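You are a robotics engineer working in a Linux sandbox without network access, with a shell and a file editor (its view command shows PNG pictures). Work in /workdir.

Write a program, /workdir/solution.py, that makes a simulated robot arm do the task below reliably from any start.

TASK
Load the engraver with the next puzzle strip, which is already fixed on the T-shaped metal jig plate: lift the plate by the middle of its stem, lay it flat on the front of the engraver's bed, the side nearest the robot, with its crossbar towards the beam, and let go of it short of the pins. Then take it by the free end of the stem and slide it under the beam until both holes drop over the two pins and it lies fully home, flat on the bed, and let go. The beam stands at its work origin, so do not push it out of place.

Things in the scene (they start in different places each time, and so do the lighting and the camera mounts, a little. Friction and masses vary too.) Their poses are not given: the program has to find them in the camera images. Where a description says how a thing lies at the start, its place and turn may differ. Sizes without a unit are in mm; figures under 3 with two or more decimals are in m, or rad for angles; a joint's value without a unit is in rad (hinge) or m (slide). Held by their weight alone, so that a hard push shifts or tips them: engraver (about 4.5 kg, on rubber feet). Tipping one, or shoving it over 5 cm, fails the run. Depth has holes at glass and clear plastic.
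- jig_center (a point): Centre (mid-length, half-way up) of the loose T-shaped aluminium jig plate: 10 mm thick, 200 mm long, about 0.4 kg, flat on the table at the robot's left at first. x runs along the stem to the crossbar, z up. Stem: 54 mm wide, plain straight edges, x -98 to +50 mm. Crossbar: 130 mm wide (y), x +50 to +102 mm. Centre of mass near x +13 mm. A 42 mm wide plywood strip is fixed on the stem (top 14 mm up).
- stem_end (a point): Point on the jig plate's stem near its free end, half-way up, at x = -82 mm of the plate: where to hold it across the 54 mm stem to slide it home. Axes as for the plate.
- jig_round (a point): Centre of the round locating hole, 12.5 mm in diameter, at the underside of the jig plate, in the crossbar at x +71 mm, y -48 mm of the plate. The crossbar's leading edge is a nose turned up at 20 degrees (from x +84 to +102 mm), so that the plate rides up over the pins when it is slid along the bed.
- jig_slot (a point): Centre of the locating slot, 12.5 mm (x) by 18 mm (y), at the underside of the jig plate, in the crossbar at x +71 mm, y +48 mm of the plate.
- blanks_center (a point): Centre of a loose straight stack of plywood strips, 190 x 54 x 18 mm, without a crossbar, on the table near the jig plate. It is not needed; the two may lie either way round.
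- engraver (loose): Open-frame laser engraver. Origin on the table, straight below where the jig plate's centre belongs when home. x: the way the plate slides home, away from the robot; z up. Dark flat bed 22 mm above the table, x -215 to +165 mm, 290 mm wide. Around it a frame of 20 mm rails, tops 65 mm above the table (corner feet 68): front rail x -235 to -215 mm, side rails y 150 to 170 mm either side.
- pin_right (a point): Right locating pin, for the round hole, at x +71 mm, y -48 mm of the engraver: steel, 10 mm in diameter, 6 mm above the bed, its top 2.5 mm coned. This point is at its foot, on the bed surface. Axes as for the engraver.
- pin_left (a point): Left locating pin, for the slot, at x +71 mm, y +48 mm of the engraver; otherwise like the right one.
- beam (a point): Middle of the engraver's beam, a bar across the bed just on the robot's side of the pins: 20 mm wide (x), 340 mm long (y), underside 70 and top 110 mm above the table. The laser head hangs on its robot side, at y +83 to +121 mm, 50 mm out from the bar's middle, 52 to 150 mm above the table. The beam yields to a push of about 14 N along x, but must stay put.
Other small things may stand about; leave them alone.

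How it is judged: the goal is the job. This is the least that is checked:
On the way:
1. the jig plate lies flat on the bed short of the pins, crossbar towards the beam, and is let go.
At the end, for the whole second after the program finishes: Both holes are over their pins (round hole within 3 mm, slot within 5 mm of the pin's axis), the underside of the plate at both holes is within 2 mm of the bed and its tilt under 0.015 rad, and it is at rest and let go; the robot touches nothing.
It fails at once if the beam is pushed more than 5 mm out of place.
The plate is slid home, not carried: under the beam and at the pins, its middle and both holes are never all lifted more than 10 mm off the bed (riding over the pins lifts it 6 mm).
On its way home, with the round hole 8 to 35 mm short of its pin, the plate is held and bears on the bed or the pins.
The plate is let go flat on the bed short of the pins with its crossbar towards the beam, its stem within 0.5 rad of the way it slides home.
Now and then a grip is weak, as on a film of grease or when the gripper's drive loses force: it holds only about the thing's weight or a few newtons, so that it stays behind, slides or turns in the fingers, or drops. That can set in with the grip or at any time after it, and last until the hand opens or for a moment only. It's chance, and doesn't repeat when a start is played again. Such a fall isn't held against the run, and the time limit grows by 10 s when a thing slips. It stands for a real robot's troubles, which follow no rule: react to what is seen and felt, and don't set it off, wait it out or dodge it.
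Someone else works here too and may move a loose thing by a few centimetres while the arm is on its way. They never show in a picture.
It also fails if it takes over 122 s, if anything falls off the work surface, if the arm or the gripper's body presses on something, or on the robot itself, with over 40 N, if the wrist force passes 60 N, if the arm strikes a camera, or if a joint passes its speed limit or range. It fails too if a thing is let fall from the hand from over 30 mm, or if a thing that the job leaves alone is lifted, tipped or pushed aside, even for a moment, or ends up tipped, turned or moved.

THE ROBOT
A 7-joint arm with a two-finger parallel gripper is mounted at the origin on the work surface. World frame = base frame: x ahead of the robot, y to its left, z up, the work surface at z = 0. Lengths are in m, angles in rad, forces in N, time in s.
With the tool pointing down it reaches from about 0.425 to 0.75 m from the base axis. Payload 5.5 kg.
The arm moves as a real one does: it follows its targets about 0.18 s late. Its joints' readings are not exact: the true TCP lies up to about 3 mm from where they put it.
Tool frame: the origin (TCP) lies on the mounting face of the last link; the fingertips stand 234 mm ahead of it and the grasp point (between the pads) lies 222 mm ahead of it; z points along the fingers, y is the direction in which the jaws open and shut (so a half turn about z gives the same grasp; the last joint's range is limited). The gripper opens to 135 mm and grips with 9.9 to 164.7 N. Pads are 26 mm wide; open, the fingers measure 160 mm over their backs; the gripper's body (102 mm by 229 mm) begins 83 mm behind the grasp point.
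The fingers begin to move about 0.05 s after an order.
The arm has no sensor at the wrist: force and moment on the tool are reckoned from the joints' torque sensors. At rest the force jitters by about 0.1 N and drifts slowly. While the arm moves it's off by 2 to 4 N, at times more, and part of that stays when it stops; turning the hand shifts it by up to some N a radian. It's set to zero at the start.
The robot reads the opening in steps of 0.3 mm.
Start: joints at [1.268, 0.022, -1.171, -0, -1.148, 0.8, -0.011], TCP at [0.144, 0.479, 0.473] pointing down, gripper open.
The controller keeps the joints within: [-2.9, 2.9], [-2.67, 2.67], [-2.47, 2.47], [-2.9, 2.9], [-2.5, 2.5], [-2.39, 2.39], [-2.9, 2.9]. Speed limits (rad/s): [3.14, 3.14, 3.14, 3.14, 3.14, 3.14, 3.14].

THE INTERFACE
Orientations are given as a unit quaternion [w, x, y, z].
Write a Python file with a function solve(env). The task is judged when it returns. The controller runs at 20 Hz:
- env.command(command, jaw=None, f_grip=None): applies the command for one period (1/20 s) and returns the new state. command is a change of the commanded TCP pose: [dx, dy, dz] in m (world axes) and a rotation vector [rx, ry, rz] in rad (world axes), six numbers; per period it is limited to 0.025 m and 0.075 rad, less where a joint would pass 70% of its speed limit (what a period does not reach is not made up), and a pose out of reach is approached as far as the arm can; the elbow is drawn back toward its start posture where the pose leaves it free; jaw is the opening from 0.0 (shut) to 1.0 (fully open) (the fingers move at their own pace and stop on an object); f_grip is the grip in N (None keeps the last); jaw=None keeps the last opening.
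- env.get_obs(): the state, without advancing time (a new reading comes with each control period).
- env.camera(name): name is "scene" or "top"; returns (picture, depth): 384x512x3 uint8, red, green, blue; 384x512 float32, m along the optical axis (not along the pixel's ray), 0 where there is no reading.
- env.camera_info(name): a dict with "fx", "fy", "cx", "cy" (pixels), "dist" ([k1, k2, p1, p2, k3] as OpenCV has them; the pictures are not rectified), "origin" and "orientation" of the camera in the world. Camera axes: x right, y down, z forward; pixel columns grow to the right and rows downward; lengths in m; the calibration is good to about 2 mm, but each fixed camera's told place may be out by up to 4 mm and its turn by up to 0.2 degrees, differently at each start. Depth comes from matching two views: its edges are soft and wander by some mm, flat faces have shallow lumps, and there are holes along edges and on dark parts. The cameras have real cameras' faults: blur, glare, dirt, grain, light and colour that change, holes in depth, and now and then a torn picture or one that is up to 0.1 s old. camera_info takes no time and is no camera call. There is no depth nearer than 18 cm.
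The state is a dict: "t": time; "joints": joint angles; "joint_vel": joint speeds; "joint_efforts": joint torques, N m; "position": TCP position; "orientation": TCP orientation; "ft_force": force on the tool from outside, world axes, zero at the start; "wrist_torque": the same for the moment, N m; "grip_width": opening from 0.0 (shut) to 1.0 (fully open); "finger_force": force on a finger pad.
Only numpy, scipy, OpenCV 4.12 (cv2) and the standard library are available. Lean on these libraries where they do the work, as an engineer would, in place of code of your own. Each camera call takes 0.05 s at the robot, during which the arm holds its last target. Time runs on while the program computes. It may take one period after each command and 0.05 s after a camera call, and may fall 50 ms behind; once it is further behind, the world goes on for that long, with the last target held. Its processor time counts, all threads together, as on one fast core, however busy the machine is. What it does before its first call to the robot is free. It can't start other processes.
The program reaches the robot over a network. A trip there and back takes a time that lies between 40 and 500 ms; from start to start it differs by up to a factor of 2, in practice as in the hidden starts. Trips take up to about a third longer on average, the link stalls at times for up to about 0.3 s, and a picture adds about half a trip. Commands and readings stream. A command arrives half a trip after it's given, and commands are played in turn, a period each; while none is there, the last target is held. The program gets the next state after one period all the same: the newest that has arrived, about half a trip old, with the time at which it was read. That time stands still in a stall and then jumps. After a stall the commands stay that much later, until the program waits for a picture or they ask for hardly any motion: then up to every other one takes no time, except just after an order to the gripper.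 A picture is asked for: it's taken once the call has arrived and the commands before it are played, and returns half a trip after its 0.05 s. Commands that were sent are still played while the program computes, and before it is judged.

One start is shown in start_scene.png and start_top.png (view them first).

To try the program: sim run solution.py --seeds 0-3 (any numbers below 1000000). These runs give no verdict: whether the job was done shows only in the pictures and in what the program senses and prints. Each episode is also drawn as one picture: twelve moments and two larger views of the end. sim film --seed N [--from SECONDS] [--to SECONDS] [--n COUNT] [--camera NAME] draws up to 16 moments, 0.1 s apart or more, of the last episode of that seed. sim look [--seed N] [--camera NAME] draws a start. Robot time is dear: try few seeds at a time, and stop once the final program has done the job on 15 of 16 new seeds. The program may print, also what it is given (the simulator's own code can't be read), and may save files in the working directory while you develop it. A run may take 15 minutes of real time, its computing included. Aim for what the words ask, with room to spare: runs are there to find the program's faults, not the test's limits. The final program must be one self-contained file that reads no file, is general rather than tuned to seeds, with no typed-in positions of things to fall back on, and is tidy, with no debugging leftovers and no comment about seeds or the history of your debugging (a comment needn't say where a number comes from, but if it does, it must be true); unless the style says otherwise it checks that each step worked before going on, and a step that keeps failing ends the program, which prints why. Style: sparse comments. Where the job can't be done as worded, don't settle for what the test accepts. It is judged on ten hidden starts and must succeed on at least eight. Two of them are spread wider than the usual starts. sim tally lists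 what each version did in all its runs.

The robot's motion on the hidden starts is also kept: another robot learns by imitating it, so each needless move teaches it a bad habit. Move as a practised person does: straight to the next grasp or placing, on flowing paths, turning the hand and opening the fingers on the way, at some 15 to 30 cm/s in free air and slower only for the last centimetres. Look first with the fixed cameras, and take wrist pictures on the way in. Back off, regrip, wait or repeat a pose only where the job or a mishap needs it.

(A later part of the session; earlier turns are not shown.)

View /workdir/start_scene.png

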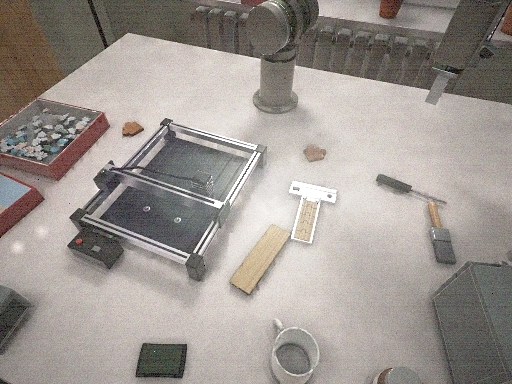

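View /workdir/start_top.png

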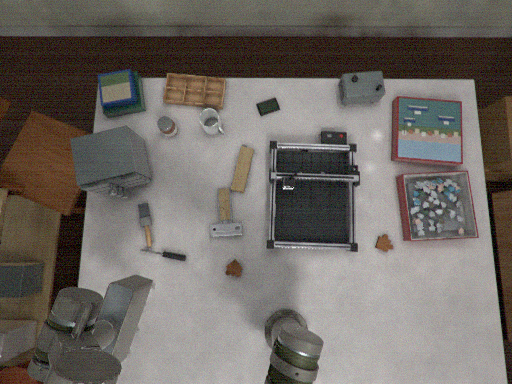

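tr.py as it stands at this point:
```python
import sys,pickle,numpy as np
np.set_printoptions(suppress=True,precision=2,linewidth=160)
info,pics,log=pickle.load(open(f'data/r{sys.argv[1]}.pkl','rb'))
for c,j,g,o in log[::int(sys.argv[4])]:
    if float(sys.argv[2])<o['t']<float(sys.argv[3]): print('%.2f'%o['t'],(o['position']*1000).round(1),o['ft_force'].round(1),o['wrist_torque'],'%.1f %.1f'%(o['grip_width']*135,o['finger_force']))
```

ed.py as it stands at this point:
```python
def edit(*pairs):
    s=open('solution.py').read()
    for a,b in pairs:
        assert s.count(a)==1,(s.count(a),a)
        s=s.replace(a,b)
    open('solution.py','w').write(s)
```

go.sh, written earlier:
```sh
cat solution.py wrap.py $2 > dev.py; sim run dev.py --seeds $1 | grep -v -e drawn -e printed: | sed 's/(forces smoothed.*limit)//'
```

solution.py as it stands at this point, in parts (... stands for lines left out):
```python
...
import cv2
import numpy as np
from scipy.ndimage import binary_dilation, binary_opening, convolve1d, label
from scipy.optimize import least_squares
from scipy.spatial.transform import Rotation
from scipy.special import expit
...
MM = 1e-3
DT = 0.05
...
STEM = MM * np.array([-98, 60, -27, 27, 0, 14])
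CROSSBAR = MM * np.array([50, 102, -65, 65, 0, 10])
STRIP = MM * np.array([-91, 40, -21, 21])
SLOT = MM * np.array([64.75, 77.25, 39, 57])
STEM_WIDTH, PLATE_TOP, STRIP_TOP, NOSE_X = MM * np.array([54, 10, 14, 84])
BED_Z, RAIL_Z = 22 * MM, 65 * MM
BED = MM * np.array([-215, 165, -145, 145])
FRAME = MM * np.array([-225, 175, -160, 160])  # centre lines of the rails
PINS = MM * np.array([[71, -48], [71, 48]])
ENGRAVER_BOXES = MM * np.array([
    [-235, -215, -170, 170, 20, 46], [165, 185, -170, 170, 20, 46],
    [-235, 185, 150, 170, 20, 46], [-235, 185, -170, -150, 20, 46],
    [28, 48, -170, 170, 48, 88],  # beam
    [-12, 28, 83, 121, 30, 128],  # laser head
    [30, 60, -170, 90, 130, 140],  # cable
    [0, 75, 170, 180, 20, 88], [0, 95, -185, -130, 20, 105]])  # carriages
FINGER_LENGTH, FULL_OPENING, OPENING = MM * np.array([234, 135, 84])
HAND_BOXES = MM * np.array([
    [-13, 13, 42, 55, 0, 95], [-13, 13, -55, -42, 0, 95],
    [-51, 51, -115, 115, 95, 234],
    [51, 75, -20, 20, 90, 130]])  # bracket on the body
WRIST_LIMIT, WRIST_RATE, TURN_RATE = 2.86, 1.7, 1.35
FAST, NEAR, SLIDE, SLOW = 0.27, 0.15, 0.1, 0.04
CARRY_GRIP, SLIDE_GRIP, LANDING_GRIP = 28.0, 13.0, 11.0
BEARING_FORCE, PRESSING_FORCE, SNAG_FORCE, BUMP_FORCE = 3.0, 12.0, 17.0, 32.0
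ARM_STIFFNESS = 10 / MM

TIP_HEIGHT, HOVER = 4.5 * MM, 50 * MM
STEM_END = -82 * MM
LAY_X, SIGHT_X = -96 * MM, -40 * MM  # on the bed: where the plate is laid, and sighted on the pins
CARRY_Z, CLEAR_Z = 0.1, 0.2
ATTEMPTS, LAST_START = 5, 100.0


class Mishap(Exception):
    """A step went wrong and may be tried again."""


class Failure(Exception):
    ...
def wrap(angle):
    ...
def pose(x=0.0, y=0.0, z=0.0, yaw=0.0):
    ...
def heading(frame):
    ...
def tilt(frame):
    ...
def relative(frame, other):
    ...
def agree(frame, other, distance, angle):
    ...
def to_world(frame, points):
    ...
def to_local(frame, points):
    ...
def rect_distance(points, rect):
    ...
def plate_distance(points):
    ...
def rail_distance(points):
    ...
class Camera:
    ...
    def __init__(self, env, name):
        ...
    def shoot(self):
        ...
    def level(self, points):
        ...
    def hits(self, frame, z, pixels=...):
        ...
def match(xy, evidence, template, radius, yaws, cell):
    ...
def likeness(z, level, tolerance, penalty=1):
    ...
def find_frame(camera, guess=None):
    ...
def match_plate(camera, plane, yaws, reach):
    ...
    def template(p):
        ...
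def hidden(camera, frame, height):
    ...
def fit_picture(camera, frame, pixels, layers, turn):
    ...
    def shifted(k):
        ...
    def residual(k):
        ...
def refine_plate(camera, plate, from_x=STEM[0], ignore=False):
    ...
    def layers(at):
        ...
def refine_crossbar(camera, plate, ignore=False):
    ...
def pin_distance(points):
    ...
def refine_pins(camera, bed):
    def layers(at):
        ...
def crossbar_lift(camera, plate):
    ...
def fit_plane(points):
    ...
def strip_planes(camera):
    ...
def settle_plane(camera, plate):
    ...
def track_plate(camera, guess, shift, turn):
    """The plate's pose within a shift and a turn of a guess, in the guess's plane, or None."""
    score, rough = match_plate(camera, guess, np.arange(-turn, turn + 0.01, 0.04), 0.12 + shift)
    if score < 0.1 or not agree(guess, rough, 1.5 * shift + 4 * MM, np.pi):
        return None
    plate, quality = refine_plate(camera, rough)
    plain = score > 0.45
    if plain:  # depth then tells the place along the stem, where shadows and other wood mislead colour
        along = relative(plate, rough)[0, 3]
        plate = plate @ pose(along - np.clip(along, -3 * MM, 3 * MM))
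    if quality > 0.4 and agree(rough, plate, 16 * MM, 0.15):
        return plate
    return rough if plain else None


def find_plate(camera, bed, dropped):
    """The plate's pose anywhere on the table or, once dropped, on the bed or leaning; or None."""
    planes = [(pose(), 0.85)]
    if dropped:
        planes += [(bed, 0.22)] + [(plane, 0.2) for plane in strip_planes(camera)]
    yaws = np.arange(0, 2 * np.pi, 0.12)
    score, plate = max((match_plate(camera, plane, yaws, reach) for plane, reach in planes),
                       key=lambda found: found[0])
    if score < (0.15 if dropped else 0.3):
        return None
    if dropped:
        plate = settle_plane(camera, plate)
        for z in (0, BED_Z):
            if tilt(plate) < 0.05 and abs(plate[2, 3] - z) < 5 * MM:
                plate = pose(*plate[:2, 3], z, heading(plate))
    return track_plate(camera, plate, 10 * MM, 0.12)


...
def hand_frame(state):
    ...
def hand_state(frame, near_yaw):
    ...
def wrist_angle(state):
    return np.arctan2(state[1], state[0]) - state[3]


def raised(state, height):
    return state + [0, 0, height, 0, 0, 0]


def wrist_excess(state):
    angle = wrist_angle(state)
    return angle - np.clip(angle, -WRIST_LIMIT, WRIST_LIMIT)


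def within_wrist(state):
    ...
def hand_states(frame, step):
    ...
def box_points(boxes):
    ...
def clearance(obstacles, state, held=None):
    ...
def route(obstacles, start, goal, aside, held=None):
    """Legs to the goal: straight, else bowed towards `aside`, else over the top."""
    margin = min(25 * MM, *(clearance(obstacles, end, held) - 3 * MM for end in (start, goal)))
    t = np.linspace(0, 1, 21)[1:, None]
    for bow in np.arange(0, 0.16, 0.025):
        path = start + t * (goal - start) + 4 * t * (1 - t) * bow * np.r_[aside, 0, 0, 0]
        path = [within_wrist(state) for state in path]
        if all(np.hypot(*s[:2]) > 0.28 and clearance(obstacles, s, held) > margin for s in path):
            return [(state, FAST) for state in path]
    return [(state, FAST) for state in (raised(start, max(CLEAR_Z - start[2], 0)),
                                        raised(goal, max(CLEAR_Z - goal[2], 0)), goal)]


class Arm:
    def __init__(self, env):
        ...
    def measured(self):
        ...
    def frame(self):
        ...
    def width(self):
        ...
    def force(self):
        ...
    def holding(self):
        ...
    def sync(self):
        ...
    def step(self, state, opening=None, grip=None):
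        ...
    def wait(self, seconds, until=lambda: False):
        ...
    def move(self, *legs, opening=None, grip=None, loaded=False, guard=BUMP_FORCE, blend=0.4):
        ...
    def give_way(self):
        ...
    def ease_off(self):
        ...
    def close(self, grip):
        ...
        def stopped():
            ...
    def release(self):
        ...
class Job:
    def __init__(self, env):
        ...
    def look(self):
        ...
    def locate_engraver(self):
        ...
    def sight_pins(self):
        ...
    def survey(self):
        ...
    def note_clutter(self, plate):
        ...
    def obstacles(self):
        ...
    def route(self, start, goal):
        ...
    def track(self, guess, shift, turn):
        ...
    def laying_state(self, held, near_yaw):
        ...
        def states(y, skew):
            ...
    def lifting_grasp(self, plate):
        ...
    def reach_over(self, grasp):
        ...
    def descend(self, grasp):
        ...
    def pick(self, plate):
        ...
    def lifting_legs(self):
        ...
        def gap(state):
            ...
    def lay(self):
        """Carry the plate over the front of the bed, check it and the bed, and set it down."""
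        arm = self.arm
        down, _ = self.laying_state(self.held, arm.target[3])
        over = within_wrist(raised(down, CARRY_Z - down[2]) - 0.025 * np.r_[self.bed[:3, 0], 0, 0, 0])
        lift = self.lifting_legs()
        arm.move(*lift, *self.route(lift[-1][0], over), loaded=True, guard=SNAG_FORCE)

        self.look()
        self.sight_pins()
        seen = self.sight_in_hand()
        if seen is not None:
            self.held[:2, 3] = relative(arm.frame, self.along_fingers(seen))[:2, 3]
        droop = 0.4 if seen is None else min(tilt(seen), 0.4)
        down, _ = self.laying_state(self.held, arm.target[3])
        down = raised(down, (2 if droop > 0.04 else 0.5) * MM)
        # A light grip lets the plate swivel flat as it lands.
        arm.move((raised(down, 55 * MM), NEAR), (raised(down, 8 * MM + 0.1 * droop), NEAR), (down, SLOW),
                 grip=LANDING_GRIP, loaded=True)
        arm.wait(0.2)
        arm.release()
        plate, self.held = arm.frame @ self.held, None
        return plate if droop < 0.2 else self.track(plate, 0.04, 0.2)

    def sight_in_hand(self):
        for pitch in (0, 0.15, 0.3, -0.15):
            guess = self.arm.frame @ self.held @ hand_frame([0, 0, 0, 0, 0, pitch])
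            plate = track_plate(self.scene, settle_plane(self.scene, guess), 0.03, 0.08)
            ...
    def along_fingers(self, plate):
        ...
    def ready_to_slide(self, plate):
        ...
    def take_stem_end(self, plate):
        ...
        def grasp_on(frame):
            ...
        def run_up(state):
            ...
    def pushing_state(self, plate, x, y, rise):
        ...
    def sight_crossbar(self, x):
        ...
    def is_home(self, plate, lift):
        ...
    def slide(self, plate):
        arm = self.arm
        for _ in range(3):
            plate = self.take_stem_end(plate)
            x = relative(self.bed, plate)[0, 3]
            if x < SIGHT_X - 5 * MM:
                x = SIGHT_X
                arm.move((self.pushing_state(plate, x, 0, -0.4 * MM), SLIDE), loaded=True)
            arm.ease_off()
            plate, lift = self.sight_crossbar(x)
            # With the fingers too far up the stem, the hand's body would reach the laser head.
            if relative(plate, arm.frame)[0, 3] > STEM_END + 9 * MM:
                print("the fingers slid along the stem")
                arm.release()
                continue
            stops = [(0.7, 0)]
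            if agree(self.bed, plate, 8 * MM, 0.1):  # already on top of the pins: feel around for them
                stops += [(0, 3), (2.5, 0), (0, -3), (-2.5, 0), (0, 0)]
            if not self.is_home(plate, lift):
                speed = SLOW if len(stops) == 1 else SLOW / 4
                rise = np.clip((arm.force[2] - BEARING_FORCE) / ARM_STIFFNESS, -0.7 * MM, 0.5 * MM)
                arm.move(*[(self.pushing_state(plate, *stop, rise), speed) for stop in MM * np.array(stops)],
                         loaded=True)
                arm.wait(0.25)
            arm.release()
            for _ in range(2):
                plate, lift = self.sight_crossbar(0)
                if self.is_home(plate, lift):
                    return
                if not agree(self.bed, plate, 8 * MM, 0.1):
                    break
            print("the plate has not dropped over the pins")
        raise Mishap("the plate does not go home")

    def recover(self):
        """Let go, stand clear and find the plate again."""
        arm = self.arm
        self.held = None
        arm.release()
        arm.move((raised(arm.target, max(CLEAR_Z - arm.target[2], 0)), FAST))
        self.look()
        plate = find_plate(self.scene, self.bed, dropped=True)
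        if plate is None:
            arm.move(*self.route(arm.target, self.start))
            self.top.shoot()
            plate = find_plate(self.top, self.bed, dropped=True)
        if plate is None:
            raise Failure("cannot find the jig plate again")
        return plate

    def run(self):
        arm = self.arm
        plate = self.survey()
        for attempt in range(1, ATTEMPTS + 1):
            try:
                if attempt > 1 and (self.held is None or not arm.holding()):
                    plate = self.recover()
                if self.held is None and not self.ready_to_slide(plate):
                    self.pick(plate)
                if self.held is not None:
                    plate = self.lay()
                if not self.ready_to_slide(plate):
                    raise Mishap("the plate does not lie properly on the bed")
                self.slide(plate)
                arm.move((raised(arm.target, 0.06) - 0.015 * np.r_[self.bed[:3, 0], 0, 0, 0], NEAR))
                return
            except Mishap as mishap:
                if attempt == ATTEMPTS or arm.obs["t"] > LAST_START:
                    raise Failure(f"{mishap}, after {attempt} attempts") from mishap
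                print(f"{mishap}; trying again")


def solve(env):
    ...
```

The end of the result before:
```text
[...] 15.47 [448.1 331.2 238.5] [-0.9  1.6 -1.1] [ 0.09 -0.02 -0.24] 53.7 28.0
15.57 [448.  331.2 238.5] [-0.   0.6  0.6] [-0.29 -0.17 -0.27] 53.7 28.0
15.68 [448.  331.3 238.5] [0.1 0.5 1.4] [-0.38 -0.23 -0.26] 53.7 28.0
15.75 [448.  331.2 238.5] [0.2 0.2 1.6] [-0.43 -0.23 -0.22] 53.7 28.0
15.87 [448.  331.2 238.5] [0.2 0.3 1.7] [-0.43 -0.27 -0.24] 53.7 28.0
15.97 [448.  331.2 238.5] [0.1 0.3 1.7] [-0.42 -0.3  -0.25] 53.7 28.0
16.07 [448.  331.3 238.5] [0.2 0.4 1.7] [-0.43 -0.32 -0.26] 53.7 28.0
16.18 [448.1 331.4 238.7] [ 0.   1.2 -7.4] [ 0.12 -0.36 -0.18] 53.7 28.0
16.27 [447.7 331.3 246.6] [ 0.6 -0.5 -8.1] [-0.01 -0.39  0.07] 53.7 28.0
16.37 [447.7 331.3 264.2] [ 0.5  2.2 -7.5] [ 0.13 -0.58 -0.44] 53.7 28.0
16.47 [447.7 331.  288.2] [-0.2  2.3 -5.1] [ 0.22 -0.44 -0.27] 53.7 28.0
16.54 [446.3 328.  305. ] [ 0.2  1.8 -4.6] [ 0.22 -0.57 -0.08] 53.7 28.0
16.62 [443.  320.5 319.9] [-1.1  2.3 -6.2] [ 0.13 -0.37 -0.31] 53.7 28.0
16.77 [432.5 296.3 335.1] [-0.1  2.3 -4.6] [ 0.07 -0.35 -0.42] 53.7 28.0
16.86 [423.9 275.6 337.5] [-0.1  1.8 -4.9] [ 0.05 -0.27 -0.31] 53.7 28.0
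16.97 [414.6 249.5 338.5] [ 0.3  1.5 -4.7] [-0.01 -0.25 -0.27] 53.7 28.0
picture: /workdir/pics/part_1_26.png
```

```bash
cd /workdir; sim tally | tail -8; python3 tr.py 1.01535 16.4 18 2; echo; python3 tr.py 1.01535 26 27.6 3
python3 - <<'E'
import pickle,glob,numpy as np
for f in sorted(glob.glob('data/r*.pkl')):
    info,pics,log=pickle.load(open(f,'rb'))
    w=[(round(o['t'],1),(round(float(o['grip_width'])*135,1),round(o['finger_force']))) for c,j,g,o in log if o['finger_force']>3]
    print(f[6:13],*['%s:%s/%s'%(a[0],*a[1]) for a,b in zip(w,[(0,0)]+w) if a[1]!=b[1]])
E
```

View /workdir/pics/part_1_26.png

```text
version 7, dev.py: 7 runs, on seeds 0-6; peak wrist force 60 N, highest fall 24 mm, largest shift of a thing to be left alone 7 mm
version 8, dev.py: 4 runs, on seeds 0-1,6-7; peak wrist force 32 N, highest fall 16 mm, largest shift of a thing to be left alone 0 mm
version 9, dev.py: 1 runs, on seeds 6; peak wrist force 27 N, highest fall 0 mm, largest shift of a thing to be left alone 0 mm
version 10, dev.py: 3 runs, on seeds 0,2-3; peak wrist force 10 N, highest fall 0 mm, largest shift of a thing to be left alone 0 mm
version 11, dev.py: 1 runs, on seeds 6; peak wrist force 14 N, highest fall 0 mm, largest shift of a thing to be left alone 0 mm
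version 12, dev.py: 12 runs, on seeds 20-31; peak wrist force 63 N, highest fall 0 mm, largest shift of a thing to be left alone 186 mm
version 13, dev.py: 4 runs, on seeds 23-24,26,31; peak wrist force 20 N, highest fall 1 mm, largest shift of a thing to be left alone 0 mm
The program as it stands hasn't run.
16.42 [466.2 307.  238.8] [-0.2 -1.8 -0.6] [-0.07 -0.08  0.27] 77.0 0.0
16.50 [466.2 307.  238.5] [-0.7 -3.8  0. ] [-0.35  0.04  0.28] 62.1 0.3
16.60 [466.2 307.1 238.4] [-0.3 -2.7  0.9] [-0.34  0.02  0.29] 53.7 28.0
16.72 [466.2 307.1 238.4] [-0.4 -2.6  0.9] [-0.28  0.06  0.3 ] 53.7 28.0
16.81 [466.2 307.1 238.4] [ 0.1 -2.1 -0.2] [-0.1  -0.1   0.34] 53.7 28.0
16.91 [466.2 307.1 238.4] [ 0.1 -2.1 -0.2] [-0.09 -0.1   0.34] 53.7 28.0
16.97 [466.2 307.1 238.4] [ 0.2 -2.  -0.1] [-0.1  -0.1   0.33] 53.7 28.0
17.10 [466.3 306.9 238.4] [-0.4 -1.1 -0.1] [0.1  0.06 0.27] 53.7 28.0
17.22 [466.5 306.6 238.4] [ 0.9 -2.6  0.2] [-0.32 -0.2   0.25] 53.7 28.0
17.32 [466.5 306.6 238.3] [-0.6 -2.9  3.2] [-0.35  0.04  0.35] 53.7 28.0
17.39 [466.5 306.6 238.2] [-0.7 -2.8  3.1] [-0.25  0.05  0.38] 53.7 28.0
17.52 [466.5 306.6 238.2] [-0.7 -2.8  3.1] [-0.26  0.05  0.38] 53.7 28.0
17.62 [466.8 306.8 239.4] [ 0.6 -1.2 -7. ] [-0.02 -0.34  0.29] 53.7 28.0
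17.70 [466.4 306.5 248.4] [ 0.3 -1.6 -3.1] [-0.11 -0.15  0.16] 46.3 0.0
17.80 [466.7 306.7 269. ] [-0.1 -0.9 -2.1] [-0.08 -0.25  0.17] 9.6 0.0
17.90 [466.3 305.7 293. ] [ 1.  -1.7 -0.8] [-0.05 -0.31  0.32] 1.2 0.0
17.98 [463.9 301.2 310.4] [0.6 0.8 1.4] [ 0.12 -0.09  0.07] 0.3 0.0

26.02 [467.5 312.  239.1] [-0.4 -0.7  2.2] [0.1  0.32 0.13] 78.6 0.0
26.17 [467.4 312.  238.4] [ 1.1 -0.6  3.4] [0.14 0.16 0.12] 53.7 28.0
26.35 [467.5 312.  238.4] [-0.8 -1.2  4.6] [-0.01  0.6   0.13] 53.7 28.0
26.48 [467.5 312.  238.4] [-0.8 -1.2  4.5] [-0.01  0.6   0.14] 53.7 28.0
26.65 [467.5 312.  238.4] [-0.9 -1.   4.5] [0.02 0.63 0.15] 53.7 28.0
26.79 [467.6 311.8 238.4] [ 0.4 -1.9  6.2] [-0.33  0.36  0.29] 53.7 28.0
26.95 [467.7 311.8 238.4] [-1.3 -2.6  7.9] [-0.63  0.76  0.15] 53.7 28.0
27.09 [467.7 311.8 238.4] [-1.4 -2.5  8. ] [-0.61  0.77  0.16] 53.7 28.0
27.24 [468. 312. 239.] [ 1.5 -0.4 -4.2] [0.14 0.04 0.13] 53.7 28.0
27.40 [467.5 311.7 261.4] [-0.5 -2.  -6.3] [-0.15 -0.19  0.25] 53.7 28.0
27.55 [467.  309.9 297.8] [ 1.5 -0.3 -3.3] [ 0.09 -0.3   0.19] 53.7 28.0
0.99436 6.7:53.1/60 19.7:53.4/60 20.3:53.1/60 25.4:53.7/13
0.99659 7.0:53.4/60 14.9:53.7/13 15.0:53.7/10 15.1:53.7/9 18.2:53.7/13
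0.99842 6.8:53.1/60 15.3:53.7/13
1.00042 6.2:53.1/60 14.6:54.4/13
1.00149 8.1:53.1/60 16.4:53.7/13
1.00297 6.6:53.1/60 11.9:53.7/13
1.00323 6.1:53.4/60 6.2:53.1/60 6.7:53.4/60 7.0:53.1/60 14.2:53.7/13
1.00383 6.3:53.4/60 18.8:53.1/60 24.9:53.7/13
1.00503 6.1:53.4/60 13.7:53.7/13
1.00698 6.0:53.1/60 13.2:53.7/13
1.00780 7.1:53.4/28 13.0:53.7/11 13.2:53.4/11 14.2:53.7/11 16.3:53.7/13
1.00808 6.6:53.7/28 11.4:53.7/11 14.8:54.4/13 18.8:54.0/13 18.8:54.4/13
1.00967 6.6:53.1/60 20.1:53.7/13
1.01026 6.6:53.4/60 6.7:53.1/60 14.1:53.7/13
1.01206 6.3:53.7/28 6.5:53.7/23 6.5:53.7/18 15.2:53.7/28 19.7:53.7/11 22.8:53.7/13
1.01413 6.7:54.0/4 6.8:53.4/60 14.9:53.7/13
1.01486 6.3:53.1/60 14.0:53.7/13
1.01535 6.9:66.8/3 7.1:53.4/28 7.6:53.7/28 8.2:53.4/28 8.2:53.1/28 16.6:53.7/28 17.6:53.4/28 26.1:63.7/4 26.2:53.7/28 31.1:53.7/11 34.3:53.7/13 34.3:54.0/13 34.5:53.7/13 35.2:54.0/13 37.8:53.7/13
1.01690 6.1:53.4/60 13.6:53.7/13
1.01960 6.7:53.1/60 14.7:53.7/13
1.02002 6.3:53.4/60 6.4:53.1/60 14.3:53.7/12 14.3:53.7/13
1.02084 6.1:53.4/60 14.0:53.7/13
1.02898 6.2:53.4/60 12.4:53.7/21 14.1:53.7/13
1.03233 6.8:53.1/60 14.3:53.7/13
```

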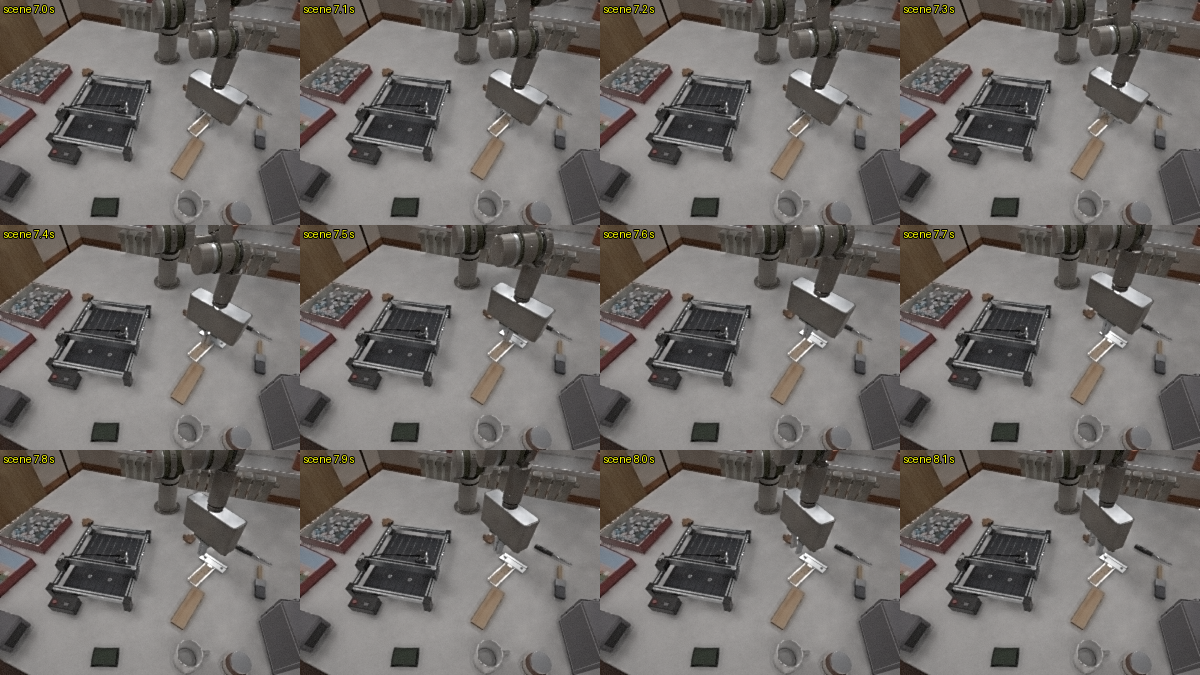

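```bash
cd /workdir; python3 - <<'E'
from ed import edit
edit(("= 28.0, 13.0, 11.0","= 35.0, 13.0, 11.0"),
('''    score, plate = max((match_plate(camera, plane, yaws, reach) for plane, reach in planes),
                       key=lambda found: found[0])
''','''    found = [match_plate(camera, plane, yaws, reach) for plane, reach in planes]
    score, plate = max((f for f in found if f[1][2, 3] > -4 * MM), key=lambda f: f[0])
'''),
("plain = score > 0.45","plain = score > PLAIN_MATCH"),
("ATTEMPTS, LAST_START = 5, 100.0","PLAIN_MATCH = 0.45\nATTEMPTS, LAST_START = 6, 100.0"),
('''    def recover(self):
        """Let go, stand clear and find the plate again."""''','''    def recover(self, last):
        """Let go and find the plate again, standing further clear only if need be."""'''),
('''        arm.release()
        arm.move((raised(arm.target, max(CLEAR_Z''','''        arm.release()
        if last[2, 3] < 5 * MM and np.hypot(*arm.measured()[:2] - last[:2, 3]) < 0.06:
            arm.move((raised(arm.target, max(CARRY_Z - arm.target[2], 0)), FAST))
            self.look()
            score, plate = match_plate(self.scene, last, np.arange(-0.4, 0.41, 0.04), 0.18)
            if score > PLAIN_MATCH:
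                return plate
        arm.move((raised(arm.target, max(CLEAR_Z'''),
("self.recover()","self.recover(plate)"),
('''        down = raised(down, (2 if''','''        if np.hypot(*(down - arm.target)[:2]) > 0.06:
            raise Mishap("the bed is no longer under the plate")
        down = raised(down, (2 if'''),
('''def wrist_excess(''','''def at_least(state, height):
    return raised(state, max(height - state[2], 0))


def wrist_excess('''),
('''(raised(start, max(CLEAR_Z - start[2], 0)),
                                        raised(goal, max(CLEAR_Z - goal[2], 0)), goal)''',"(at_least(start, CLEAR_Z), at_least(goal, CLEAR_Z), goal)"))
import re
s=open('solution.py').read()
s=re.sub(r"raised\(arm.target, max\((\w+) - arm.target\[2\], 0\)\)",r"at_least(arm.target, \1)",s)
open('solution.py','w').write(s)
E
sed -n '/- the job/,$p' solution.py; sh go.sh 32-39 | grep -v -e key -e survey
```

```text
# ---------------------------------------------------------------- the job

class Job:
    def __init__(self, env):
        self.scene, self.top = Camera(env, "scene"), Camera(env, "top")
        self.arm = Arm(env)
        self.start = self.arm.target
        self.rails = self.bed = self.clutter = None
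        self.pin_sightings = []
        self.held = None  # the plate's pose in the hand while it is carried

    def look(self):
        self.arm.wait(0.25)
        self.scene.shoot()
        self.arm.sync()
        self.locate_engraver()

    def locate_engraver(self):
        rails = None if self.rails is None else find_frame(self.scene, self.rails)
        if rails is None:
            rails = find_frame(self.scene)
        if rails is None:
            return
        if self.rails is None:
            self.rails = self.bed = rails
        elif not agree(self.rails, rails, 3 * MM, 0.02):
            self.bed = rails @ relative(self.rails, self.bed)
            self.rails, self.pin_sightings = rails, []

    def sight_pins(self):
        bed, quality = refine_pins(self.scene, self.bed)
        if quality > 0.35 and agree(self.rails, bed, 9 * MM, 0.02):
            self.pin_sightings.append(bed[:2, 3])
            self.bed = pose(*np.median(self.pin_sightings, axis=0), BED_Z, heading(bed))

    def survey(self):
        for _ in range(3):
            self.scene.shoot()
            self.locate_engraver()
            if self.bed is None:
                continue
            self.sight_pins()
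            plate = find_plate(self.scene, self.bed, dropped=False)
            if plate is None:
                self.top.shoot()
                plate = find_plate(self.top, self.bed, dropped=False)
            if plate is not None:
                self.note_clutter(plate)
                return plate
        raise Failure("cannot find the " + ("engraver" if self.bed is None else "jig plate"))

    def note_clutter(self, plate):
        z = self.scene.points[..., 2]
        smooth = cv2.morphologyEx(cv2.medianBlur(z.astype(np.float32), 3), cv2.MORPH_GRADIENT, None) < 0.02
        points = self.scene.points[binary_opening(self.scene.valid & smooth & (z > 6 * MM) & (z < CLEAR_Z))]
        points = points[(rect_distance(to_local(self.bed, points), FRAME) > 0.04)
                        & (plate_distance(to_local(plate, points)) > 0.01)]
        self.clutter = np.unique(points[np.hypot(*points[:, :2].T) < 1].round(2), axis=0)

    def obstacles(self):
        return np.vstack([self.clutter, to_world(self.bed, box_points(ENGRAVER_BOXES))])

    def route(self, start, goal):
        return route(self.obstacles(), start, goal, -self.bed[:3, 0], self.held)

    def track(self, guess, shift, turn):
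        """Look for the plate near a guess, with a second picture if the first is no good."""
        for _ in range(2):
            self.look()
            plate = track_plate(self.scene, guess, shift, turn)
            if plate is not None:
                return plate
        raise Mishap("the plate is not where it should be")

    def laying_state(self, held, near_yaw):
        """Hand state that lays the held plate on the bed, and the skew the wrist's range forces on it."""
        def states(y, skew):
            return hand_states(self.bed @ pose(LAY_X, y, 0, skew) @ np.linalg.inv(held), 2 * np.pi)

        square = min(states(0, 0), key=lambda s: 20 * abs(wrist_excess(s)) + abs(s[3] - near_yaw))
        skew = wrist_excess(square)
        state = min(states(-0.07 * abs(skew), skew), key=lambda s: abs(s[3] - square[3]))
        return within_wrist(state), skew

    def lifting_grasp(self, plate):
        """A free grasp nearest the plate's middle from which the wrist can lay it down squarely."""
        obstacles, options = self.obstacles(), []
        for x in MM * np.array([0, -20, 20, -40]):
            for state in hand_states(plate @ pose(x, 0, TIP_HEIGHT), np.pi):
                if abs(wrist_excess(state)) < 0.04:
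                    gap = clearance(obstacles, state)
                    down, skew = self.laying_state(relative(hand_frame(state), plate), state[3])
                    cost = (max(6 - gap / MM, 0) + 150 * abs(x) + 20 * abs(skew)
                            + 0.2 * abs(wrist_angle(down)) + 0.1 * abs(state[3] - self.arm.target[3]))
                    options.append((cost, gap, within_wrist(state)))
        _, gap, state = min(options, key=lambda option: option[0])
        if gap < -6 * MM or tilt(plate) > 0.7:
            raise Failure("the plate lies where the hand cannot take its stem")
        return state

    def reach_over(self, grasp):
        arm = self.arm
        over = hand_state(hand_frame(grasp) @ pose(z=HOVER), grasp[3])
        start = at_least(arm.target, CARRY_Z)
        if rect_distance(to_local(self.bed, over[:3]), FRAME) < 0.08:
            over[2] = max(over[2], CARRY_Z)
        arm.move((start, FAST), *self.route(start, within_wrist(over)), opening=OPENING)

    def descend(self, grasp):
        self.arm.move((hand_state(hand_frame(grasp) @ pose(z=35 * MM), grasp[3]), NEAR),
                      (raised(grasp, 8 * MM), NEAR), (grasp, SLOW))

    def pick(self, plate):
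        self.reach_over(self.lifting_grasp(plate))
        plate = self.track(plate, 0.07, 0.4)
        self.sight_pins()
        grasp = self.lifting_grasp(plate)
        if abs(grasp[3] - self.arm.target[3]) > 1:
            self.reach_over(grasp)
        self.descend(grasp)
        self.arm.close(CARRY_GRIP)
        seen = relative(self.arm.frame, plate)
        self.held = pose(seen[0, 3], 0, -TIP_HEIGHT, np.pi * round(heading(seen) / np.pi))

    def lifting_legs(self):
        """Straight up, unless the plate must first be drawn out from under a part of the engraver."""
        start = self.arm.target
        height = max(CARRY_Z - start[2], HOVER) + 0.1 * tilt(self.arm.frame)
        engraver = to_world(self.bed, box_points(ENGRAVER_BOXES))

        def gap(state):
            return min(clearance(engraver, raised(state, z), self.held) for z in np.arange(0.025, height, 0.02))

        legs = [(raised(start, 15 * MM), SLIDE)]
        if gap(start) < 12 * MM:
            ways = [np.r_[np.cos(a), np.sin(a), 0, 0, 0, 0] for a in heading(self.bed) + np.arange(8) * np.pi / 4]
            for distance in (0.015, 0.03, 0.05, 0.08):
                free = max((start + distance * way for way in ways), key=gap)
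                if gap(free) >= 12 * MM:
                    low = 22 * MM if start[2] < BED_Z else 5 * MM
                    legs, start = [(raised(start, low), SLIDE), (raised(free, low), SLIDE / 2)], free
                    break
        return legs + [(raised(start, height), FAST)]

    def lay(self):
        """Carry the plate over the front of the bed, check it and the bed, and set it down."""
        arm = self.arm
        down, _ = self.laying_state(self.held, arm.target[3])
        over = within_wrist(raised(down, CARRY_Z - down[2]) - 0.025 * np.r_[self.bed[:3, 0], 0, 0, 0])
        lift = self.lifting_legs()
        arm.move(*lift, *self.route(lift[-1][0], over), loaded=True, guard=SNAG_FORCE)

        self.look()
        self.sight_pins()
        seen = self.sight_in_hand()
        if seen is not None:
            self.held[:2, 3] = relative(arm.frame, self.along_fingers(seen))[:2, 3]
        droop = 0.4 if seen is None else min(tilt(seen), 0.4)
        down, _ = self.laying_state(self.held, arm.target[3])
        if np.hypot(*(down - arm.target)[:2]) > 0.06:
            raise Mishap("the bed is no longer under the plate")
        down = raised(down, (2 if droop > 0.04 else 0.5) * MM)
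        # A light grip lets the plate swivel flat as it lands.
        arm.move((raised(down, 55 * MM), NEAR), (raised(down, 8 * MM + 0.1 * droop), NEAR), (down, SLOW),
                 grip=LANDING_GRIP, loaded=True)
        arm.wait(0.2)
        arm.release()
        plate, self.held = arm.frame @ self.held, None
        return plate if droop < 0.2 else self.track(plate, 0.04, 0.2)

    def sight_in_hand(self):
        for pitch in (0, 0.15, 0.3, -0.15):
            guess = self.arm.frame @ self.held @ hand_frame([0, 0, 0, 0, 0, pitch])
            plate = track_plate(self.scene, settle_plane(self.scene, guess), 0.03, 0.08)
            if plate is not None:
                return refine_crossbar(self.scene, plate)
        return None

    def along_fingers(self, plate):
        """The plate as seen, turned about its holes into line with the fingers that hold it."""
        turn = wrap(2 * heading(relative(plate, self.arm.frame))) / 2
        return plate @ pose(PINS[0, 0], yaw=turn) @ pose(-PINS[0, 0])

    def ready_to_slide(self, plate):
        on_bed = relative(self.bed, plate)
        x, y, z = to_world(on_bed, [STEM_END, 0, 0])
        return (tilt(plate) < 0.06 and abs(z) < 6 * MM and abs(heading(on_bed)) < 0.42
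                and -0.195 < x < -0.06 and abs(y) < 0.075)

    def take_stem_end(self, plate):
        arm = self.arm
        plate = pose(*plate[:2, 3], BED_Z, heading(plate))
        seen = relative(arm.frame, plate @ pose(STEM_END, 0, TIP_HEIGHT))
        astride = abs(seen[2, 3]) < 5 * MM and abs(seen[1, 3]) < 12 * MM
        squaring = wrap(heading(self.bed) - heading(plate))

        def grasp_on(frame):
            home = to_world(self.bed, [STEM_END, 0, 0])
            options = [s for s in hand_states(frame @ pose(STEM_END, 0, TIP_HEIGHT), np.pi)
                       if wrist_excess(s) == 0 and wrist_excess(np.r_[home, s[3] + squaring]) == 0]
            return min(options, key=lambda s: abs(s[3] - arm.target[3]))

        def run_up(state):
            """The arm dips as its joints reverse, so it starts forward before the fingers close."""
            return raised(state, 1.5 * MM) - 7 * MM * np.r_[plate[:3, 0], 0, 0, 0]

        # Fingers that have just let go are centred on the stem better than the camera can tell.
        aside = relative(plate, arm.frame)[1, 3]
        grasp = grasp_on(plate @ pose(0, aside) if astride and abs(aside) < 7 * MM else plate)
        if astride and abs(grasp[3] - arm.target[3]) < 0.3:
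            if np.linalg.norm((grasp - arm.target)[:3]) > 5 * MM:
                along = run_up(grasp) - arm.target
                arm.move((raised(arm.target + 0.1 * along, 8 * MM), SLIDE), (run_up(grasp), NEAR), blend=0.3)
                arm.move((grasp, SLOW), blend=0.2)
        else:
            self.reach_over(grasp)
            plate = self.track(plate, 0.04, 0.2)
            grasp = grasp_on(plate)
            self.descend(raised(run_up(grasp), 2 * MM))
            arm.move((grasp, SLOW / 3), blend=0.2)
        arm.close(SLIDE_GRIP)
        return plate

    def pushing_state(self, plate, x, y, rise):
        """Hand state that brings the held plate to (x, y) on the bed, square to it."""
        target = self.arm.target
        state = hand_state(self.bed @ pose(x, y) @ relative(self.along_fingers(plate), self.arm.frame), target[3])
        return np.r_[state[:2], min(target[2] + rise, BED_Z + TIP_HEIGHT + 0.5 * MM), state[3], target[4:]]

    def sight_crossbar(self, x):
        """The plate's pose near x on the bed, exact at its holes, and the lift of its crossbar."""
        plate = self.track(self.bed @ pose(x, 0, 1.5 * MM), 0.06, 0.12) @ pose(z=-1.5 * MM)
        lift = crossbar_lift(self.scene, plate)
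        if relative(self.bed, plate)[0, 3] > SIGHT_X - 12 * MM:
            rise = lift.mean() if lift.mean() > 2 * MM else 0.0
            pins = ((pin_distance(self.scene.hits(self.bed, 0)) < 13 * MM)
                    & (self.scene.hits(plate, PLATE_TOP)[..., 0] > NOSE_X))
            plate = refine_crossbar(self.scene, plate @ pose(z=rise), pins) @ pose(z=-rise)
        return plate, lift

    def is_home(self, plate, lift):
        holes = to_world(relative(self.bed, plate), np.c_[PINS, [0, 0]])[:, :2]
        return np.abs(holes - PINS).max() < 5 * MM and np.all(lift < 2.2 * MM)

    def slide(self, plate):
        arm = self.arm
        for _ in range(3):
            plate = self.take_stem_end(plate)
            x = relative(self.bed, plate)[0, 3]
            if x < SIGHT_X - 5 * MM:
                x = SIGHT_X
                arm.move((self.pushing_state(plate, x, 0, -0.4 * MM), SLIDE), loaded=True)
            arm.ease_off()
            plate, lift = self.sight_crossbar(x)
            # With the fingers too far up the stem, the hand's body would reach the laser head.
            if relative(plate, arm.frame)[0, 3] > STEM_END + 9 * MM:
                print("the fingers slid along the stem")
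                arm.release()
                continue
            stops = [(0.7, 0)]
            if agree(self.bed, plate, 8 * MM, 0.1):  # already on top of the pins: feel around for them
                stops += [(0, 3), (2.5, 0), (0, -3), (-2.5, 0), (0, 0)]
            if not self.is_home(plate, lift):
                speed = SLOW if len(stops) == 1 else SLOW / 4
                rise = np.clip((arm.force[2] - BEARING_FORCE) / ARM_STIFFNESS, -0.7 * MM, 0.5 * MM)
                arm.move(*[(self.pushing_state(plate, *stop, rise), speed) for stop in MM * np.array(stops)],
                         loaded=True)
                arm.wait(0.25)
            arm.release()
            for _ in range(2):
                plate, lift = self.sight_crossbar(0)
                if self.is_home(plate, lift):
                    return
                if not agree(self.bed, plate, 8 * MM, 0.1):
                    break
            print("the plate has not dropped over the pins")
        raise Mishap("the plate does not go home")

    def recover(self, last):
        """Let go and find the plate again, standing further clear only if need be."""
        arm = self.arm
        self.held = None
        arm.release()
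        if last[2, 3] < 5 * MM and np.hypot(*arm.measured()[:2] - last[:2, 3]) < 0.06:
            arm.move((at_least(arm.target, CARRY_Z), FAST))
            self.look()
            score, plate = match_plate(self.scene, last, np.arange(-0.4, 0.41, 0.04), 0.18)
            if score > PLAIN_MATCH:
                return plate
        arm.move((at_least(arm.target, CLEAR_Z), FAST))
        self.look()
        plate = find_plate(self.scene, self.bed, dropped=True)
        if plate is None:
            arm.move(*self.route(arm.target, self.start))
            self.top.shoot()
            plate = find_plate(self.top, self.bed, dropped=True)
        if plate is None:
            raise Failure("cannot find the jig plate again")
        return plate

    def run(self):
        arm = self.arm
        plate = self.survey()
        for attempt in range(1, ATTEMPTS + 1):
            try:
                if attempt > 1 and (self.held is None or not arm.holding()):
                    plate = self.recover(plate)
                if self.held is None and not self.ready_to_slide(plate):
                    self.pick(plate)
                if self.held is not None:
                    plate = self.lay()
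                if not self.ready_to_slide(plate):
                    raise Mishap("the plate does not lie properly on the bed")
                self.slide(plate)
                arm.move((raised(arm.target, 0.06) - 0.015 * np.r_[self.bed[:3, 0], 0, 0, 0], NEAR))
                return
            except Mishap as mishap:
                if attempt == ATTEMPTS or arm.obs["t"] > LAST_START:
                    raise Failure(f"{mishap}, after {attempt} attempts") from mishap
                print(f"{mishap}; trying again")


def solve(env):
    try:
        Job(env).run()
        print("the plate is home")
    except Failure as failure:
        print(f"stopped: {failure}")
seed 32: ran (24.76 s, 1.9 s of it while the program computed)
  peaks : {'wrist_N': 13.18, 'joint_speed': 0.53}
    5.83 pick [   -0.      0.     -4.5 -3141.6] j7 0.044 [-2.75 -1.14  5.73]
    9.44 sight_in_hand [  -5.4   -4.2   -2.9 3133. ] tilt 0.004 53.429
    10.97 lay [ -95.9  -13.7    0.5 -218.9] [   -5.4    -3.6    -4.5 -3141.6] pins 3 [0.42 0.13]
    19.38 sight_crossbar [-39.4  -0.8   0.  -24.2] [-1.04  0.65] hand [-82.7  -3.1   3.7  24.4] [-2.75  0.45  0.82]
    22.23 sight_crossbar [  0.2   0.9   0.  -26.3] [0.22 0.63] hand [-82.1  -3.5   3.5  26.4] [-1.8   1.05 -0.52]
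    the plate is home
seed 33: ran (26.65 s, 2.09 s of it while the program computed)
  peaks : {'wrist_N': 10.33, 'joint_speed': 0.36}; upsets: ['jig was moved 18 mm at 3.2 s']
    6.23 pick [-0.   0.  -4.5  0. ] j7 -1.825 [-0.52 -1.4   0.07]
    the plate slipped out of the fingers; trying again
    8.70 recover [-137.7  500.3  -22.  2454.1] 0.0
    12.01 pick [ 0.   0.  -4.5  0. ] j7 -1.822 [-1.95 -0.51  1.15]
    15.72 sight_in_hand [ 2.4 -0.2 -4.3 -6.2] tilt 0.063 53.429
    17.37 lay [-96.   0.   2.   0.] [ 2.4 -0.7 -4.5 -0. ] pins 4 [0.12 0.11]
    21.39 sight_crossbar [-37.8   2.2   0.   -0.8] [ 0.25 -0.46] hand [-83.6  -1.    3.8   0.2] [-2.42  0.6   4.67]
    24.18 sight_crossbar [ 0.1 -1.1  0.   1.6] [-0.11 -0.05] hand [-82.9   0.4   4.   -2.1] [-1.12 -0.52 -1.02]
    the plate is home
seed 34: ran (23.77 s, 1.77 s of it while the program computed)
  peaks : {'wrist_N': 13.4, 'joint_speed': 0.54}
    6.94 pick [ 0.   0.  -4.5  0. ] j7 -2.853 [1.84 0.44 1.94]
    11.73 sight_in_hand [13.6  4.  -3.1 -6.5] tilt 0.026 53.429
    13.28 lay [-96.    0.    0.5  -0. ] [13.6  3.6 -4.5 -0. ] pins 3 [0.2  0.17]
    17.93 sight_crossbar [-39.5  -0.3   0.    7.3] [-0.06  0.2 ] hand [-82.5  -3.2   3.9  -8.4] [-2.19  1.53  1.04]
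    21.06 sight_crossbar [-0.  -0.5  0.  16.8] [-0.09 -0.82] hand [-82.4  -1.3   3.4 -17. ] [-1.12  0.37 -1.24]
    the plate is home
seed 35: ran (27.42 s, 1.93 s of it while the program computed)
  peaks : {'wrist_N': 13.49, 'joint_speed': 0.44}; upsets: ['jig was moved 22 mm at 3.1 s']
    6.66 pick [    0.      0.     -4.5 -3141.6] j7 -0.014 [-0.77 -0.37  3.78]
    11.34 sight_in_hand [   -7.1     2.2    -2.8 -3131.4] tilt 0.008 53.429
    12.84 lay [-96.   -0.4   0.5   5.4] [   -7.1     1.5    -4.5 -3141.6] pins 3 [0.22 0.13]
    21.82 sight_crossbar [-38.5  -0.    0.    9.9] [ 0.44 -0.32] hand [-84.2   0.2   3.3 -10.2] [-2.92 -0.31  0.42]
    24.81 sight_crossbar [ 0.2 -0.9  0.  12.1] [ 0.05 -0.49] hand [-83.5   1.5   3.  -12.1] [-2.32  0.96  0.83]
    the plate is home
seed 36: ran (22.14 s, 1.75 s of it while the program computed)
  peaks : {'wrist_N': 8.61, 'joint_speed': 0.42}
    6.79 pick [ 0.   0.  -4.5  0. ] j7 -2.475 [-1.03  1.45  4.94]
    10.92 sight_in_hand [ 4.2  4.8 -2.1 -1.7] tilt 0.024 53.429
    12.47 lay [-96.    0.    0.5   0. ] [ 4.2  4.7 -4.5  0. ] pins 3 [0.18 0.09]
    16.65 sight_crossbar [-38.   -0.4   0.    9.8] [0.98 0.07] hand [-84.1  -3.9   3.6 -10.5] [-3.52  0.47 -1.7 ]
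    19.56 sight_crossbar [ 0.8 -0.1  0.  -1.2] [0.18 0.04] hand [-83.7  -4.9   3.3   1.3] [-2.98 -0.23  0.24]
    the plate is home
seed 37: ran (40.89 s, 5.77 s of it while the program computed)
  peaks : {'wrist_N': 13.77, 'joint_speed': 0.38}
    6.60 pick [ 0.   0.  -4.5  0. ] j7 -2.261 [ 2.06 -2.96  2.09]
    10.51 sight_in_hand [ 7.   4.4 -2.5 29.4] tilt 0.006 53.429
    12.07 lay [-96.   -0.    0.5  -0. ] [ 7.   6.5 -4.5  0. ] pins 3 [0.36 0.11]
    the plate is not where it should be; trying again
    26.71 recover [-91.   -9.3   0.    2.8] 0.0
    35.48 sight_crossbar [-40.5  -0.7   0.  -38.6] [ 0.26 -0.47] hand [-81.5  -6.    4.2  38.1] [-0.59  0.47  2.18]
    38.37 sight_crossbar [  0.3   0.2   0.  -20.2] [-0.47 -1.68] hand [-81.9  -2.9   3.8  20.4] [ 1.89  1.21 -0.3 ]
    the plate is home
seed 38: ran (26.18 s, 1.9 s of it while the program computed)
  peaks : {'wrist_N': 10.88, 'joint_speed': 0.44}; upsets: ['jig was moved 34 mm at 2.9 s']
    6.38 pick [   -0.      0.     -4.5 -3141.6] j7 0.178 [-0.05  1.4   2.13]
    10.82 sight_in_hand [   -5.      1.1    -3.3 -3132.3] tilt 0.007 53.429
    12.36 lay [-96.   -1.9   0.5  26.5] [   -5.      0.4    -4.5 -3141.6] pins 3 [0.22 0.12]
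    20.90 sight_crossbar [-38.   -0.    0.   18.9] [1.04 0.13] hand [-84.9   1.    3.5 -19.4] [-1.06 -0.39 -1.03]
    23.70 sight_crossbar [ 0.5 -0.6  0.  21. ] [0.52 0.06] hand [-85.1   2.1   3.1 -21. ] [-1.82  1.28  1.8 ]
    the plate is home
seed 39: ran (26.87 s, 2.12 s of it while the program computed)
  peaks : {'wrist_N': 15.0, 'joint_speed': 0.54}
    6.17 pick [ 0.   0.  -4.5  0. ] j7 -2.546 [-0.16 -0.44  3.37]
    the plate slipped out of the fingers; trying again
    8.54 recover [-134.8  352.9  -22.  3122. ] 0.0
    11.86 pick [ 0.   0.  -4.5  0. ] j7 -2.534 [-1.21 -0.81  1.57]
    16.02 sight_in_hand [11.9  4.8 -4.6 18.5] tilt 0.015 53.429
    17.56 lay [-96.   -0.    0.5   0. ] [11.8  6.1 -4.5 -0. ] pins 4 [0.48 0.09]
    21.52 sight_crossbar [-40.7  -2.4   0.   10.5] [0.33 0.25] hand [-81.2  -3.    3.6 -12.2] [-1.63  0.84 -0.82]
    24.38 sight_crossbar [ 0.9 -0.7  0.  -1.8] [-0.13 -0.48] hand [-81.2  -4.4   3.2   1.9] [-0.23  0.58 -0.18]
    the plate is home
8 run
```

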